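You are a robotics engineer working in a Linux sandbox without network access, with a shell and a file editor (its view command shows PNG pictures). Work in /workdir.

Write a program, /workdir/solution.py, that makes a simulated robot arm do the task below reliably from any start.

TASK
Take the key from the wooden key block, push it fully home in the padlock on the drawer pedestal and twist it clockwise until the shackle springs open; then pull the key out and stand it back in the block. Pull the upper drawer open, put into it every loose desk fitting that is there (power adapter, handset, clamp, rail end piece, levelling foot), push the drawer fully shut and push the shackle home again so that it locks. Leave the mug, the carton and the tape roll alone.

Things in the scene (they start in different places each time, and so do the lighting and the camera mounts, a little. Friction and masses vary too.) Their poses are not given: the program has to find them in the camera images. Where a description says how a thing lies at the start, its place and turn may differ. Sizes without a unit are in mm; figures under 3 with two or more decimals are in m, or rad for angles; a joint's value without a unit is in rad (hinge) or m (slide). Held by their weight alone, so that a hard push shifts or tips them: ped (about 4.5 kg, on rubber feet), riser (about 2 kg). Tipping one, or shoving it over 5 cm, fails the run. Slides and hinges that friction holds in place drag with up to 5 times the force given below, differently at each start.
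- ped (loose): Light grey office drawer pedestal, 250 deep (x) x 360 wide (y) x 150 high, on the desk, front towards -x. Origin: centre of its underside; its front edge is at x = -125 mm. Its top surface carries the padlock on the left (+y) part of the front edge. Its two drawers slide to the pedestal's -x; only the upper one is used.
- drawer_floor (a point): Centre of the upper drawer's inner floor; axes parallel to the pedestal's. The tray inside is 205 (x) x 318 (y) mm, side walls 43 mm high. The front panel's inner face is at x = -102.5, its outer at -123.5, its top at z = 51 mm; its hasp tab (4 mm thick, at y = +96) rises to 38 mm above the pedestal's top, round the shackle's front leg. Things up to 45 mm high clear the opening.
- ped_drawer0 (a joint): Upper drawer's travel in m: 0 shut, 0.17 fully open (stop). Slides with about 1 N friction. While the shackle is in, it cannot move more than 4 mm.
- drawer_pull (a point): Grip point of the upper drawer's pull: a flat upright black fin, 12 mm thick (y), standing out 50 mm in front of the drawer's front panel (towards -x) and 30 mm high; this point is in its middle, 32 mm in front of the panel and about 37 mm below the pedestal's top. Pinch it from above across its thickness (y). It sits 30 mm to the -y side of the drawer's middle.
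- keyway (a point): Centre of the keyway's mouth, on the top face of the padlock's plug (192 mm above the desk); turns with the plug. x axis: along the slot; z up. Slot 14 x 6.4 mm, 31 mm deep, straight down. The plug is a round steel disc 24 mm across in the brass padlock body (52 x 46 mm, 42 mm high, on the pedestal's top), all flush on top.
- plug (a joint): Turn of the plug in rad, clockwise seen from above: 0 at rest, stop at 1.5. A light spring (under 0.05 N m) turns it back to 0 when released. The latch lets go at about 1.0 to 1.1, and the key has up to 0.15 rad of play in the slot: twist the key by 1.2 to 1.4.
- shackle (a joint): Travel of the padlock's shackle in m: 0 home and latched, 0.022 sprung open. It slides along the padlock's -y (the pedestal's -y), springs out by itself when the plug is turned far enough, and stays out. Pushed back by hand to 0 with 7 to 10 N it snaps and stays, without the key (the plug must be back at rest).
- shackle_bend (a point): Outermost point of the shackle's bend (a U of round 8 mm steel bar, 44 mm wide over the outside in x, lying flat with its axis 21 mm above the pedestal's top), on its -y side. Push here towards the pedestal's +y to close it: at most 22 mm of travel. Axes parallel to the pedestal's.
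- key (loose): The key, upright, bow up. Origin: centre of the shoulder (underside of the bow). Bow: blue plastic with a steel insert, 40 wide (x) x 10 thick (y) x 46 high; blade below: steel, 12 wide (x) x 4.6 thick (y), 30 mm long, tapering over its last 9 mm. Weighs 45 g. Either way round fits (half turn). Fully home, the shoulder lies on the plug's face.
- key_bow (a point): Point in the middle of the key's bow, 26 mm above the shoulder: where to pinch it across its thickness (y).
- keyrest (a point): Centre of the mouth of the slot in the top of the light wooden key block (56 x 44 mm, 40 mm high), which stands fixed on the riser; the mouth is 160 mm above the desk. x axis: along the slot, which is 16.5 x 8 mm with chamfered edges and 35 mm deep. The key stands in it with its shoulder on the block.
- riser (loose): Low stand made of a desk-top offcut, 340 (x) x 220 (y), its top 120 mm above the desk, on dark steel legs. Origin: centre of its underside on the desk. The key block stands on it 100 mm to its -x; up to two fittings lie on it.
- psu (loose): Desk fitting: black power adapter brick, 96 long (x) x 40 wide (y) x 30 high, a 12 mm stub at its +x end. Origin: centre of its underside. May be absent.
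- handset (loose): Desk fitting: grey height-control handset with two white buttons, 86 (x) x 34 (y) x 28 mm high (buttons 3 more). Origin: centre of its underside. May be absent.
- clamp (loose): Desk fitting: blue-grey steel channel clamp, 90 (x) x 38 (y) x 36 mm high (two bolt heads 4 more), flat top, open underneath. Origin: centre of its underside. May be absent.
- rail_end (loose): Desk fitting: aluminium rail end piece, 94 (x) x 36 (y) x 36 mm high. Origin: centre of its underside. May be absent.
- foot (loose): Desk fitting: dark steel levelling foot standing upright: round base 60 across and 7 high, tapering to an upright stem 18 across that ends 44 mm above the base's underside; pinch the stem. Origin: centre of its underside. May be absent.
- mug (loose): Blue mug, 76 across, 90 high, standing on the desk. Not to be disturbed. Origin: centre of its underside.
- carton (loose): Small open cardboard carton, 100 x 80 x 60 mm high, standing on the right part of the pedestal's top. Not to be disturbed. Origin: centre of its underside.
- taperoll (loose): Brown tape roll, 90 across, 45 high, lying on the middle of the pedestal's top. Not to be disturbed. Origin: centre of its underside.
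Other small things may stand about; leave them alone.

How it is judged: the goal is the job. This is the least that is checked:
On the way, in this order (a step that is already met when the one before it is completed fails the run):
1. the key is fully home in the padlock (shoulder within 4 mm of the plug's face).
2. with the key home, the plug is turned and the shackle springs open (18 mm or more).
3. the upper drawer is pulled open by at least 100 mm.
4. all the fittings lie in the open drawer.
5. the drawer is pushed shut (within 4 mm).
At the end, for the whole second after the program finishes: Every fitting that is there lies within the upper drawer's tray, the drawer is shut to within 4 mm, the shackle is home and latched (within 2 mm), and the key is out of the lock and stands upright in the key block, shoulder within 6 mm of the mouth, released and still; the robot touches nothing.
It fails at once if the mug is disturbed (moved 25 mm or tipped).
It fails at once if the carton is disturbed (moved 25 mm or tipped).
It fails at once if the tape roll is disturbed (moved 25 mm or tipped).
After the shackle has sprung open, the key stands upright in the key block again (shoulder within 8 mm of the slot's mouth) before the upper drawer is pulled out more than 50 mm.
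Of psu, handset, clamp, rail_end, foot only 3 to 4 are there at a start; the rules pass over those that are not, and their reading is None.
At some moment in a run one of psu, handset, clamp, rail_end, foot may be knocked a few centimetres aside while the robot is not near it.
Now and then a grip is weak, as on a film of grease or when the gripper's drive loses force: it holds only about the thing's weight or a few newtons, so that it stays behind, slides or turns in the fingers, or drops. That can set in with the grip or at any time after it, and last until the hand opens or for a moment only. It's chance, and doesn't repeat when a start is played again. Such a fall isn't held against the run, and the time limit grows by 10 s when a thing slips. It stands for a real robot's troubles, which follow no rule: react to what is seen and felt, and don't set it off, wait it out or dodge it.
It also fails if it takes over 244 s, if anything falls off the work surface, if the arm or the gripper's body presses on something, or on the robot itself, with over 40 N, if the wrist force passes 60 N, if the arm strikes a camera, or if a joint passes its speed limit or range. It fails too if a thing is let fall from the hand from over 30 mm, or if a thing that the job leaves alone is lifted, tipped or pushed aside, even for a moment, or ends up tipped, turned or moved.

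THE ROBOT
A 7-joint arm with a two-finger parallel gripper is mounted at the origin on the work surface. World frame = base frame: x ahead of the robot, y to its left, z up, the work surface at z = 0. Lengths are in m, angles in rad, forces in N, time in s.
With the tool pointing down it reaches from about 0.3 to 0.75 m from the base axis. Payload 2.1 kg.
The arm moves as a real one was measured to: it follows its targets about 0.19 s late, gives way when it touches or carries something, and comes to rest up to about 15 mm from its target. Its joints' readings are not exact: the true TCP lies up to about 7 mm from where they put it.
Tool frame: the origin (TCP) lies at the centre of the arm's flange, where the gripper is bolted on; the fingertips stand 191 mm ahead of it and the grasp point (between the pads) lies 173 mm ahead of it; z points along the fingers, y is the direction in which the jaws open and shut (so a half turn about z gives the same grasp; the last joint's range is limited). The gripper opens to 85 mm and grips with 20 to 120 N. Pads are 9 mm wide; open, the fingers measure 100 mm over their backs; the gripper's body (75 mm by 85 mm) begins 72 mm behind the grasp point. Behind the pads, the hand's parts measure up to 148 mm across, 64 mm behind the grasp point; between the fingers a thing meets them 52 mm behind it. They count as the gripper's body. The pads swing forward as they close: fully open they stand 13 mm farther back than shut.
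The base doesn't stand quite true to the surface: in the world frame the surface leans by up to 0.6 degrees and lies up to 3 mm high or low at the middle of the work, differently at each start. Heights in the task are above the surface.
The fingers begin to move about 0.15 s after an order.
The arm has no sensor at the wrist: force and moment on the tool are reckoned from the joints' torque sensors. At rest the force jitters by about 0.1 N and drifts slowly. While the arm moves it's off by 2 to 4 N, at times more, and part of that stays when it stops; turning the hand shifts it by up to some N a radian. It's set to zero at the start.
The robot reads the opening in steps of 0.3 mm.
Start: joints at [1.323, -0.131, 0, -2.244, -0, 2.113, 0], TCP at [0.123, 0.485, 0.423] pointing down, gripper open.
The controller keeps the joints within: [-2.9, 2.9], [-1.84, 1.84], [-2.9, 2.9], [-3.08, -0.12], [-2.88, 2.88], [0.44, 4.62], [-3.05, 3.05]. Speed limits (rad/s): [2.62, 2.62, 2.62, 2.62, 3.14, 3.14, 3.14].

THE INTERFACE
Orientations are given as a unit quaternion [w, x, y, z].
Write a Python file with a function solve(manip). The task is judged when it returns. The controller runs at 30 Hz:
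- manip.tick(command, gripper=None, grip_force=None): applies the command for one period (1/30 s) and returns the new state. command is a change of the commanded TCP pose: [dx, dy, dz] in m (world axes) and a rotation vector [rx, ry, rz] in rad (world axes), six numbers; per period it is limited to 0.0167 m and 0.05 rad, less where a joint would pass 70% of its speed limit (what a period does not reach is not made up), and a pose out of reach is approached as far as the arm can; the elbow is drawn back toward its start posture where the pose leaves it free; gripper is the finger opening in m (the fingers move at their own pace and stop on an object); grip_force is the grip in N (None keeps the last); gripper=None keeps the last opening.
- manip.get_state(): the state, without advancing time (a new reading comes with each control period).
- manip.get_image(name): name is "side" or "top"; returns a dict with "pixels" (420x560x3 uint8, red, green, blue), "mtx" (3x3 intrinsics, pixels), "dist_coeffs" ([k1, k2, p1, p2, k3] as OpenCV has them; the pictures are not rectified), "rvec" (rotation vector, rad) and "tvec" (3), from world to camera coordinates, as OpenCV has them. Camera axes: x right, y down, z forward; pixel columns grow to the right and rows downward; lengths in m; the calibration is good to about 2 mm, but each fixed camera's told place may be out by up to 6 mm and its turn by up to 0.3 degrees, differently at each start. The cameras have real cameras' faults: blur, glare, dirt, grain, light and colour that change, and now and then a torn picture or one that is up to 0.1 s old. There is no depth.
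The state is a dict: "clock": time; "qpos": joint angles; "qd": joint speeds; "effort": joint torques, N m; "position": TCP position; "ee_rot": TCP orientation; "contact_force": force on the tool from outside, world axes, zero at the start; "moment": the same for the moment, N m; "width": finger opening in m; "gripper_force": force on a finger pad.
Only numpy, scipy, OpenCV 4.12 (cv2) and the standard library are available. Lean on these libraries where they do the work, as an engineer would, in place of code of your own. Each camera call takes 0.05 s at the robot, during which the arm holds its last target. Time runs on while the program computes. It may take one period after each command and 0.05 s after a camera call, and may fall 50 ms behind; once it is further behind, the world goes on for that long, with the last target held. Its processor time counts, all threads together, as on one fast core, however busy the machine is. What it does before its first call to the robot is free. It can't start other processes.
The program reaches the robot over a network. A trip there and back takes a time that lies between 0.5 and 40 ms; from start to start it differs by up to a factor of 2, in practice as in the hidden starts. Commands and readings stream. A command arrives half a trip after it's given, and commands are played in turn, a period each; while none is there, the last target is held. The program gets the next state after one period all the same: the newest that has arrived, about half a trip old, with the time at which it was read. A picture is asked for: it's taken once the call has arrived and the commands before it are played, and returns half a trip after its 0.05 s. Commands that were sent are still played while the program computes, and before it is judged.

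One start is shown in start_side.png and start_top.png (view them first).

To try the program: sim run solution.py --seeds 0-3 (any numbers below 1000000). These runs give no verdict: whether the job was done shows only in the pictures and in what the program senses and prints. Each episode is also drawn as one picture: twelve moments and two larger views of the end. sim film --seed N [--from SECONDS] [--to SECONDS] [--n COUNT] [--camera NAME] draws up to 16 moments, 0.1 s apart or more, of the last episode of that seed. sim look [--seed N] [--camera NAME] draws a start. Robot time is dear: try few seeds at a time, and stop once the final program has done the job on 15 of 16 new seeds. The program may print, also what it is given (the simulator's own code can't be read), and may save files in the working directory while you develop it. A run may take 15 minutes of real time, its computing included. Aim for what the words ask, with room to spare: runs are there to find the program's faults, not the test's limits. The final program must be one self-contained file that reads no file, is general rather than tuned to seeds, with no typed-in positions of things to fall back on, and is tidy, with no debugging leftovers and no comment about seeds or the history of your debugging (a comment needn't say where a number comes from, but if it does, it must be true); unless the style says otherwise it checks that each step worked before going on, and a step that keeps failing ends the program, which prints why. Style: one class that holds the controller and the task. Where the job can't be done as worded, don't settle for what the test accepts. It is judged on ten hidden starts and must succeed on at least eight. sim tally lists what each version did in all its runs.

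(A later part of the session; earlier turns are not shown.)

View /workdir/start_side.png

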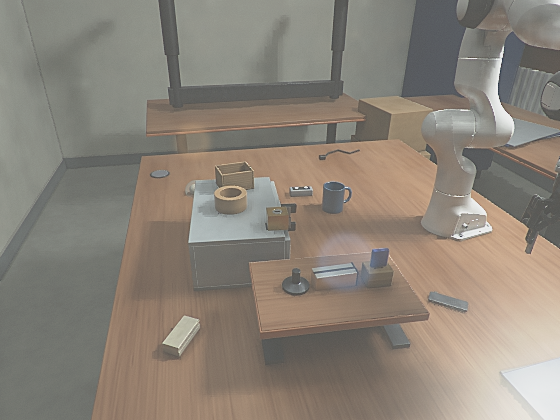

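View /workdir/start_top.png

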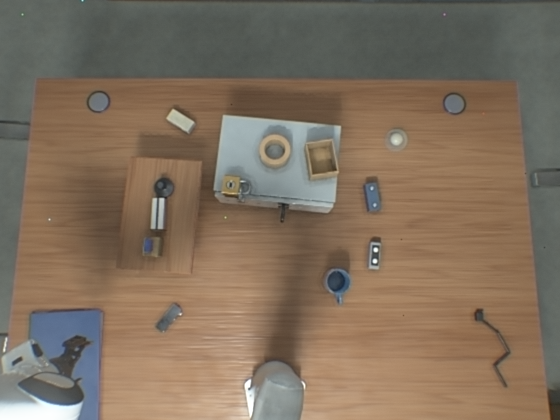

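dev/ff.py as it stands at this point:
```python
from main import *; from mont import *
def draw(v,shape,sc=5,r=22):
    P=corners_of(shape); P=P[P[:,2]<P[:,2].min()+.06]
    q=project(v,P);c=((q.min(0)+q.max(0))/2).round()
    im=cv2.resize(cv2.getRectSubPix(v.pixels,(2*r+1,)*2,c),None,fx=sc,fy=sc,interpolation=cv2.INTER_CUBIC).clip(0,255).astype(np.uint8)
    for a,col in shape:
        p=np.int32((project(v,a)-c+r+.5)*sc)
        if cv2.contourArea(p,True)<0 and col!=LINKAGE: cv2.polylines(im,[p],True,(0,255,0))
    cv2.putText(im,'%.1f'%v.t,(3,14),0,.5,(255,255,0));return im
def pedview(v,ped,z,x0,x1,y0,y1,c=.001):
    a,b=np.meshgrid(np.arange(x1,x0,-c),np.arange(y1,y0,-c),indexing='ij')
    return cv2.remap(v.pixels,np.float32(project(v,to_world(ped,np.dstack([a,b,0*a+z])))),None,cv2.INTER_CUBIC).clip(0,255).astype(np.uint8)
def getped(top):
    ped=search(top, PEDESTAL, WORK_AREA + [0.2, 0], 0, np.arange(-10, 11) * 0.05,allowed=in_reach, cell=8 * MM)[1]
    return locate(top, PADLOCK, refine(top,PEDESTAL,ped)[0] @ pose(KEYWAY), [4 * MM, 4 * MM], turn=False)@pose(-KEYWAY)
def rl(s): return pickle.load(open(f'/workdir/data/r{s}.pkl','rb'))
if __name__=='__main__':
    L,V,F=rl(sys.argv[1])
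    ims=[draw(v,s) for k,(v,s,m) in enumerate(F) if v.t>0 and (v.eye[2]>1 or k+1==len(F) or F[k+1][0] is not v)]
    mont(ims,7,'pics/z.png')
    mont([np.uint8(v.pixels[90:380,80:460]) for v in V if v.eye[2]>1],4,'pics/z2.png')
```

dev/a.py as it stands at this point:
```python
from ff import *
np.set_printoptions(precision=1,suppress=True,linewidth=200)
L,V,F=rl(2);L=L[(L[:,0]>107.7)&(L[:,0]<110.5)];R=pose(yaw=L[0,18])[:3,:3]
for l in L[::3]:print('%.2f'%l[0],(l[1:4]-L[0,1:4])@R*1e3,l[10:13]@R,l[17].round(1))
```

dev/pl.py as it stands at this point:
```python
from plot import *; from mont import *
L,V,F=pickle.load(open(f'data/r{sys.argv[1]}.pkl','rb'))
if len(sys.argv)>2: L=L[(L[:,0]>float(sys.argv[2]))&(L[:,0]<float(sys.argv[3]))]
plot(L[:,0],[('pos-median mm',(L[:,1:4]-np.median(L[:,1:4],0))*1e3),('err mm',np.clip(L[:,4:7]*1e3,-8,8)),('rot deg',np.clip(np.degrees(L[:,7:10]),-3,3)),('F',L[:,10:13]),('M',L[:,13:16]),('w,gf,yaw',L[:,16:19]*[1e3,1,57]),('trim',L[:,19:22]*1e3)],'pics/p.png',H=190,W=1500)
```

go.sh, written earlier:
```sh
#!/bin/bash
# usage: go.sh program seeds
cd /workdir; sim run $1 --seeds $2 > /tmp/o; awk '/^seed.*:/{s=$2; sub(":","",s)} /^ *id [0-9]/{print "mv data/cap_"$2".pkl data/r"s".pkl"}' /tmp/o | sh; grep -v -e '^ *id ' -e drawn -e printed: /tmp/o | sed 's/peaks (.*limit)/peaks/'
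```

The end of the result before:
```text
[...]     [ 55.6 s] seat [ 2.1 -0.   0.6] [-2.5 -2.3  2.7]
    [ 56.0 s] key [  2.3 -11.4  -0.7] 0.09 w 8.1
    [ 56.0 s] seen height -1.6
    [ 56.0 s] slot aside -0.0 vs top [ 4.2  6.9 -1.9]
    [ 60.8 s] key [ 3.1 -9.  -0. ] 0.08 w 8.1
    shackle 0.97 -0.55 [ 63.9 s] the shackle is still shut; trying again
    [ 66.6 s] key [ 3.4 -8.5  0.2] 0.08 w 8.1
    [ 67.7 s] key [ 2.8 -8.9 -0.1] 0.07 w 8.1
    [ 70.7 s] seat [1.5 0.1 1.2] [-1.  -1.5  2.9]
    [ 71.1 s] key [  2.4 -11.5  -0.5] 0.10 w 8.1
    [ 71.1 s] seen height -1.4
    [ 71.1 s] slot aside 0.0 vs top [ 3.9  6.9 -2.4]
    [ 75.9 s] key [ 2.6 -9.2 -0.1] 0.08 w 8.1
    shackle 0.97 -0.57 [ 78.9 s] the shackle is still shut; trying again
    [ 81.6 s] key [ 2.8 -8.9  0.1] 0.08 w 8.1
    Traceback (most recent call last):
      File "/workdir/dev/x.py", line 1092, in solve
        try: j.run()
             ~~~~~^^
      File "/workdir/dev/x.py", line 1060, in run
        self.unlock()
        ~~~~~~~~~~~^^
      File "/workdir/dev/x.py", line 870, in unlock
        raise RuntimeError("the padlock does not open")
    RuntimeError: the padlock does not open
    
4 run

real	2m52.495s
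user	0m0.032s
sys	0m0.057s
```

```bash
cd /workdir; ls -la data/cap* | head -2; rm data/cap*; wc -l dev/main.py; grep -c "def twist_key" dev/main.py; cat > dev/a.py <<'E'
from ff import *
L,V,F=rl(2);T=[v for v in V if v.eye[2]>1];ped=getped(T[0])
j=DeskJob.__new__(DeskJob);j.ped_seen=ped;j.top=T[0];j.drawer_travel=0
for v in T: j.shackle_is_open(v);j.see_drawer_travel(v);print()
E
python3 dev/a.py; sim film --seed 2 --from 22.5 --to 31 --n 8 --camera top; ls -t pics | head -5
```

```text
1073 dev/main.py
1
picture: /workdir/pics/part_1_2.png
part_1_2.png
film_31_3.png
film_31_2.png
film_31_1.png
film_31_0.png
ls: cannot access 'data/cap*': No such file or directory
rm: cannot remove 'data/cap*': No such file or directory
Traceback (most recent call last):
  File "/workdir/dev/a.py", line 2, in <module>
    L,V,F=rl(2);T=[v for v in V if v.eye[2]>1];ped=getped(T[0])
          ~~^^^
  File "/workdir/dev/ff.py", line 16, in rl
    def rl(s): return pickle.load(open(f'/workdir/data/r{s}.pkl','rb'))
                      ~~~~~~~~~~~^^^^^^^^^^^^^^^^^^^^^^^^^^^^^^^^^^^^^^
_pickle.UnpicklingError: pickle data was truncated
```

View /workdir/pics/part_1_2.png

```bash
cd /workdir; ls -la data/r*; sed -n '/    def step/,/    def move/p' dev/main.py; grep -n "def " dev/main.py | awk '{print $2,$3}' | sort | uniq -d
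```

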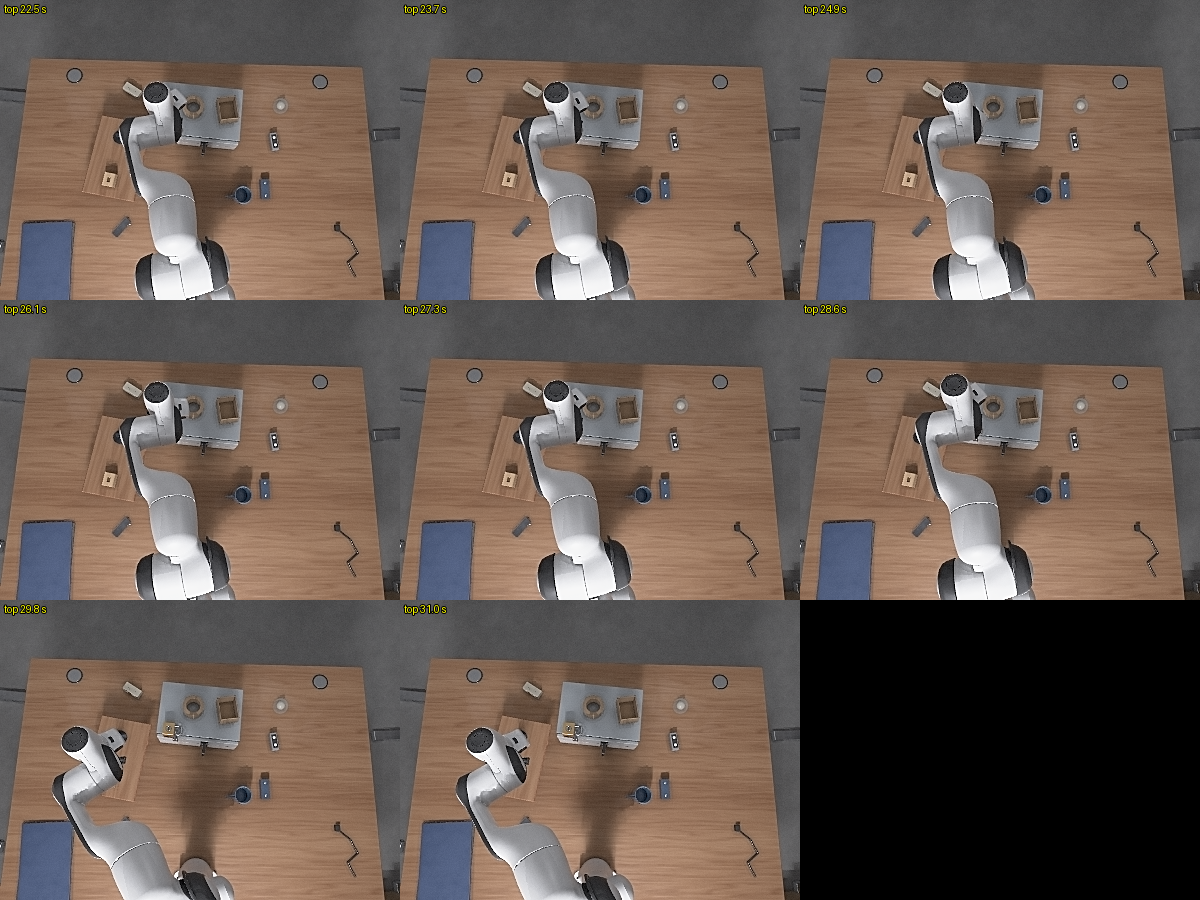

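```text
-rw-r--r-- 1 agent agent 67108864 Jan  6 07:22 data/r0.pkl
-rw-r--r-- 1 agent agent 67108864 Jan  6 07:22 data/r1.pkl
-rw-r--r-- 1 agent agent 67108864 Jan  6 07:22 data/r2.pkl
-rw-r--r-- 1 agent agent 67108864 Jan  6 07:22 data/r3.pkl
-rw-r--r-- 1 agent agent    36627 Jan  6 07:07 data/res.pkl
    def step(self, target, stiff=True):
        """One period towards a hand pose. When stiff, stuck joints are urged on."""
        planned = twist_between(self.target, target) / PERIOD
        self.targets.append(target)
        inverse = np.linalg.pinv(self.jacobian)
        speeds = np.asarray(self.state["qd"])
        urge = np.zeros(7)
        if stiff:
            error = twist_between(self.hand, self.targets[0])
            due = twist_between(self.targets[0], self.targets[1]) / PERIOD
            urge = (inverse @ error + 0.13 * (inverse @ due - speeds)) / 0.0026
            stuck = np.exp(-abs(speeds) / 0.012)
            self.breakaway = (self.breakaway + 1.7 * PERIOD * urge.clip(-1, 1) * stuck).clip(-1, 1)
        else:
            self.breakaway *= 0.9
        self.assist += 0.75 * ((inverse @ planned / 0.008 + urge).clip(-1, 1) - self.assist)
        at_flange = self.jacobian.copy()
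        at_flange[:3] += np.cross(at_flange[3:].T, self.state["position"] - self.hand[:3, 3]).T
        stiffness = at_flange.T @ TASK_STIFFNESS @ at_flange + JOINT_STIFFNESS
        torque = JOINT_FRICTION * (0.9 * self.assist + self.breakaway)
        offset = self.trim + self.jacobian @ np.linalg.solve(stiffness, torque)
        change = twist_between(self.command, twisted(target, offset) @ FLANGE_IN_HAND)
        # Stay below the controller's own limits, so that the commanded pose remains known.
        change /= max(1, np.linalg.norm(change[:3]) / 0.016, np.linalg.norm(change[3:]) / 0.048,
                      abs(inverse @ change).max() / 0.05)
        self.command = twisted(self.command, change)
        self.read(self.manip.tick(change, self.opening, self.grip_force))

    def hold(self, seconds, stiff=True):
        for _ in range(round(seconds / PERIOD)):
            self.step(self.target, stiff)

    def stay(self):
        """Take the present pose as the target."""
        self.targets.extend([self.hand] * len(self.targets))

    def settle(self, tolerance=1 * MM, patience=1.5):
        """Wait in free space until the target is reached, trimming away the arm's sag."""
        bound = np.repeat([0.003, 0.01], 3)
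        for tick in range(round(patience / PERIOD)):
            self.step(self.target)
            error = twist_between(self.hand, self.target)
            if tick >= LAG_TICKS:
                self.trim += 1.5 * PERIOD * error.clip(-bound, bound)
            miss = np.linalg.norm(error * np.repeat([1, 0.1], 3))
            if miss < tolerance and np.linalg.norm(self.velocity) < 5 * tolerance:
                break

    def move(self, goal, speed=0.25, tool=np.eye(4), touch=None, stiff=True, turn_speed=0.9):
```

```bash
cd /workdir; cat > dev/a.py <<'E'
from ff import *
ims=[]
for s in range(4):
    u=pickle._Unpickler(open(f'data/r{s}.pkl','rb'))
    try:u.load()
    except Exception as e: pass
    O=list(u.memo.values());V=[o for o in O if isinstance(o,SimpleNamespace) and hasattr(o,'t')];L=[o for o in O if isinstance(o,np.ndarray)][0]
    pickle.dump((L,V,[]),open(f'data/k{s}.pkl','wb'))
    T=[v for v in V if v.eye[2]>1];ped=getped(T[0]);print(np.degrees([yaw_of(ped),L[:,18].min()]))
    ims+=[pedview(v,ped,.173,-.14,-.06,.02,.16,.0004) for v in T[:3]]
mont(ims,3,'pics/p.png')
E
python3 dev/a.py
```

View /workdir/pics/p.png

```text
[ -5.86028313 -82.13157167]
[ -3.49246332 -79.72241206]
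[ -4.3451561  -80.51770142]
[  1.16826301 -75.22092143]
```

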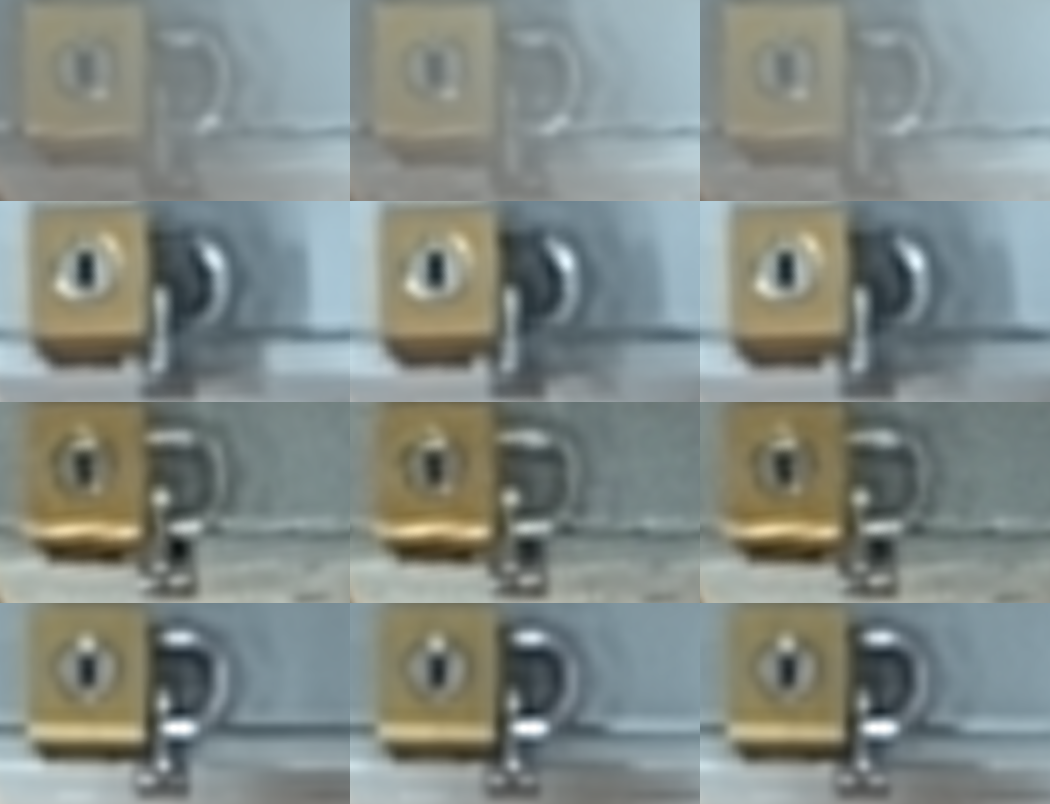

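```bash
cd /workdir; for s in 0 1 2 3; do mv data/k$s.pkl data/r$s.pkl; done; python3 dev/pl.py 2 21 30; sim film --seed 2 --from 22.5 --to 27.5 --n 6 --camera side; sed -n '/def twist_key/,/def return_key/p' dev/main.py
```

View /workdir/pics/p.png

View /workdir/pics/film_31_2.png

```text
picture: /workdir/pics/part_2_2.png
    def twist_key(self):
        home = shifted(self.hand @ self.key, -3 * MM * Z)
        self.move(twisted(home, np.r_[0, 0, 0, -1.35 * Z]), tool=self.key, stiff=False)
        self.hold(0.4, stiff=False)
        self.move(home, tool=self.key, stiff=False)
        self.hold(0.3, stiff=False)

    def unlock(self):
        self.approach_key()
        self.grip_key(self.rest)
        self.note_key_place(self.rest)
        self.draw_key(self.rest)
        self.feel_padlock()
        for _ in range(ATTEMPTS):
            self.seat_key(self.lock)
            self.note_key_place(self.lock)
            self.twist_key()
            self.draw_key(self.lock)
            self.travel(self.rest.frame @ np.linalg.inv(self.key), KEY_TRAVEL_HEIGHT)
            if self.shackle_is_open(self.look("top", 4)):
                self.say("the shackle is open")
                return
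            self.say("the shackle is still shut; trying again")
            self.carry_key(self.lock)
        raise RuntimeError("the padlock does not open")

    def return_key(self):
```

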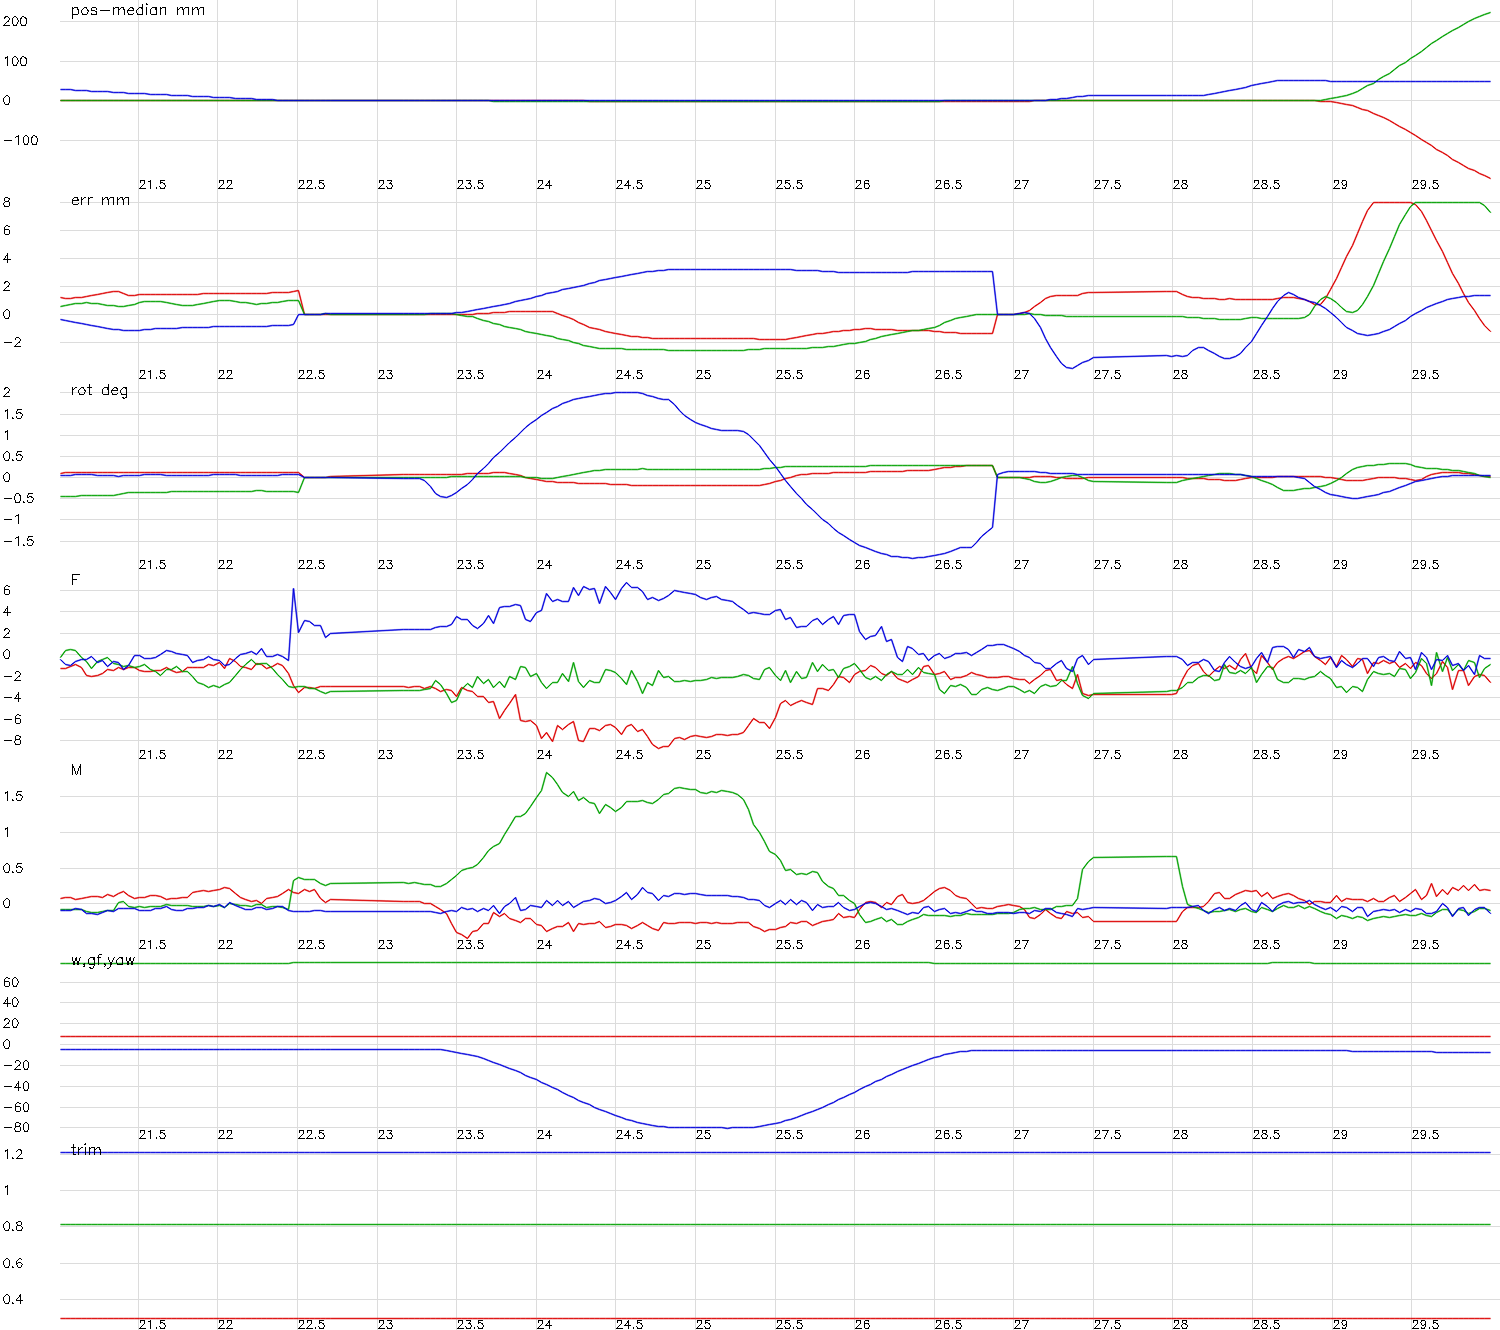

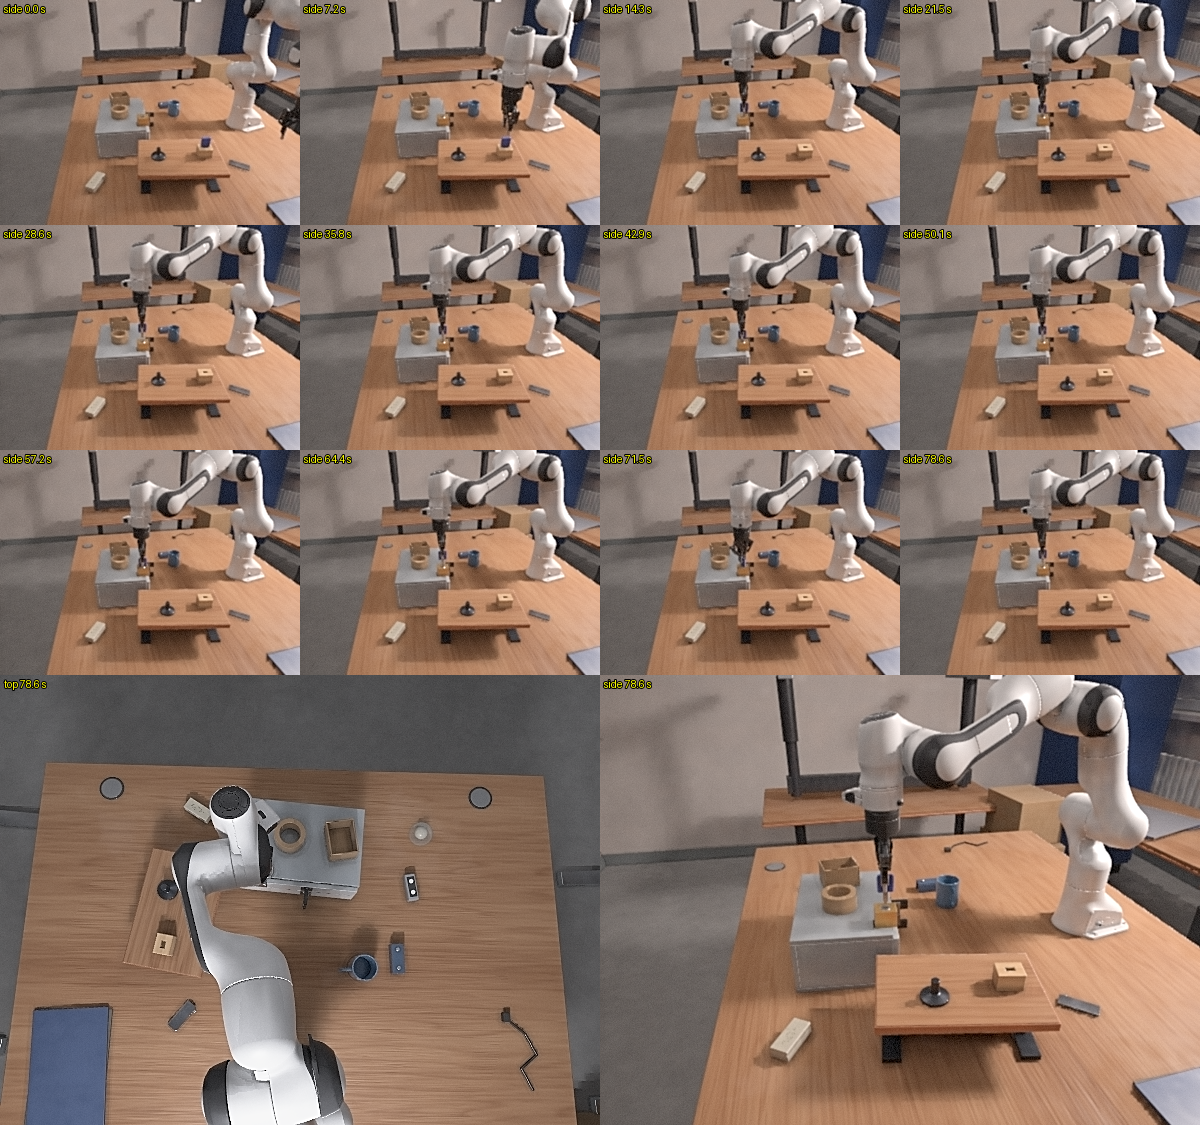

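```bash
cd /workdir; python3 - <<'E'
s=open('dev/dbg.py').read()
s=s.replace("    _pk.dump(","    for v in _V: v.pixels=np.uint8(v.pixels.round())\n    _pk.dump(")
s=s.replace("    except Exception","    except RuntimeError as e: j.say(f'STOP {e}')\n    except Exception")
open('dev/dbg.py','w').write(s)
s=open('dev/ff.py').read()
s=s.replace("def rl(s): return pickle.load(open(f'/workdir/data/r{s}.pkl','rb'))","def rl(s):\n    r=pickle.load(open(f'/workdir/data/r{s}.pkl','rb'))\n    for v in r[1]: v.pixels=np.float32(v.pixels)\n    return r")
open('dev/ff.py','w').write(s)
E
cat > dev/t2.py <<'E'

def _tw(self):
    home = shifted(self.hand @ self.key, -3 * MM * Z)
    for a in (0,1.1,1.2,1.3,1.4,1.5,1.58,1.0,.5,0):
        self.move(twisted(home, np.r_[0, 0, 0, -a * Z]), tool=self.key, stiff=False);self.hold(.4,False)
        self.look('side');print(a,round(yaw_of(self.hand)-yaw_of(home),2),self.state['moment']*100,self.width*1e3)
    raise RuntimeError('end')
DeskJob.twist_key=_tw
E
cat dev/main.py dev/t2.py dev/dbg.py > dev/x.py; dev/go.sh dev/x.py 1; python3 dev/ff.py 1
cat > dev/a.py <<'E'
from ff import *
L,V,F=rl(1)
c=project(V[-1],V[-1].hand[:3,3])
mont([np.uint8(cv2.resize(cv2.getRectSubPix(v.pixels,(45,50),c),None,fx=7,fy=7,interpolation=cv2.INTER_CUBIC).clip(0,255)) for v in V[-10:]],5,'pics/p.png')
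E
python3 dev/a.py
```

View /workdir/pics/p.png

View /workdir/pics/z.png

```text
seed 1: ran (47.4 s, 4.76 s of it while the program computed)
  peaks: {'wrist_N': 12.1, 'joint_speed': 0.43}
    DBG rail_end 0.73 [506. 371. 120.] DBG handset 0.71 [ 496. -315.    0.] DBG psu 0.69 [ 586. -297.    0.] DBG foot 0.63 [590. 377. 120.] DBG (clamp 0.54 [500. 365. 120.]) [  0.8 s] fittings seen: rail_end, handset, psu, foot
    DBG hand [1.5 4. ] 0.28 DBG hand [1.4 1.5] 0.19 [ 10.6 s] DBG pinch 7.8 78
    [ 10.6 s] DBG slot aside -4.8 vs top [12.4 -3.2  4.4]
    [ 11.4 s] DBG key [ -6.5 -10.1   1.7] 0.16 w 7.8
    [ 15.3 s] DBG key [-9.  11.6 23.3] 0.26 w 7.8
    [ 20.5 s] DBG feel True True 0.5
    [ 22.8 s] DBG key [-13.1 -13.    2.5] 0.24 w 7.8
    [ 26.2 s] DBG seat [ 2.6 -0.4 28.1] [-4.8 -0.4  3.6]
    [ 26.2 s] the key did not go home; trying again
    [ 27.5 s] DBG key [-11.5 -14.9   0.9] 0.17 w 7.8
    [ 29.5 s] DBG seat [ 2.3  2.3 27.4] [-4.5  0.9  3.1]
    [ 29.5 s] the key did not go home; trying again
    [ 30.7 s] DBG key [-11.2 -14.1   0.3] 0.16 w 7.8
    [ 34.2 s] DBG seat [ 0.4 -2.4 -1.6] [-4.5  0.   3.9]
    [ 34.6 s] DBG key [-12.  -13.5   2.1] 0.21 w 7.8
    [ 34.6 s] DBG seen height -0.8
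    [ 34.6 s] DBG slot aside -2.3 vs top [ 4.9 -4.6 -1.8]
    0 0.0 [ -9.7  23.5 -10.4] 7.783999999999999
    1.1 -1.09 [ 54.2 110.7 -27.5] 7.783999999999999
    1.2 -1.19 [ 72.   59.1 -24.1] 7.783999999999999
    1.3 -1.29 [ 54.   51.8 -27. ] 7.783999999999999
    1.4 -1.39 [ 49.5  57.7 -42.1] 7.783999999999999
    1.5 -1.49 [ 39.2  25.1 -31.2] 7.783999999999999
    1.58 -1.57 [ 28.5  17.9 -46.6] 7.783999999999999
    1.0 -1.02 [ 36.6 -58.2 -37.1] 7.783999999999999
    0.5 -0.52 [ 40.    3.7 -19.3] 7.783999999999999
    0 -0.02 [ 12.   12.9 -16.4] 7.783999999999999
    [ 46.1 s] STOP end
1 run
```

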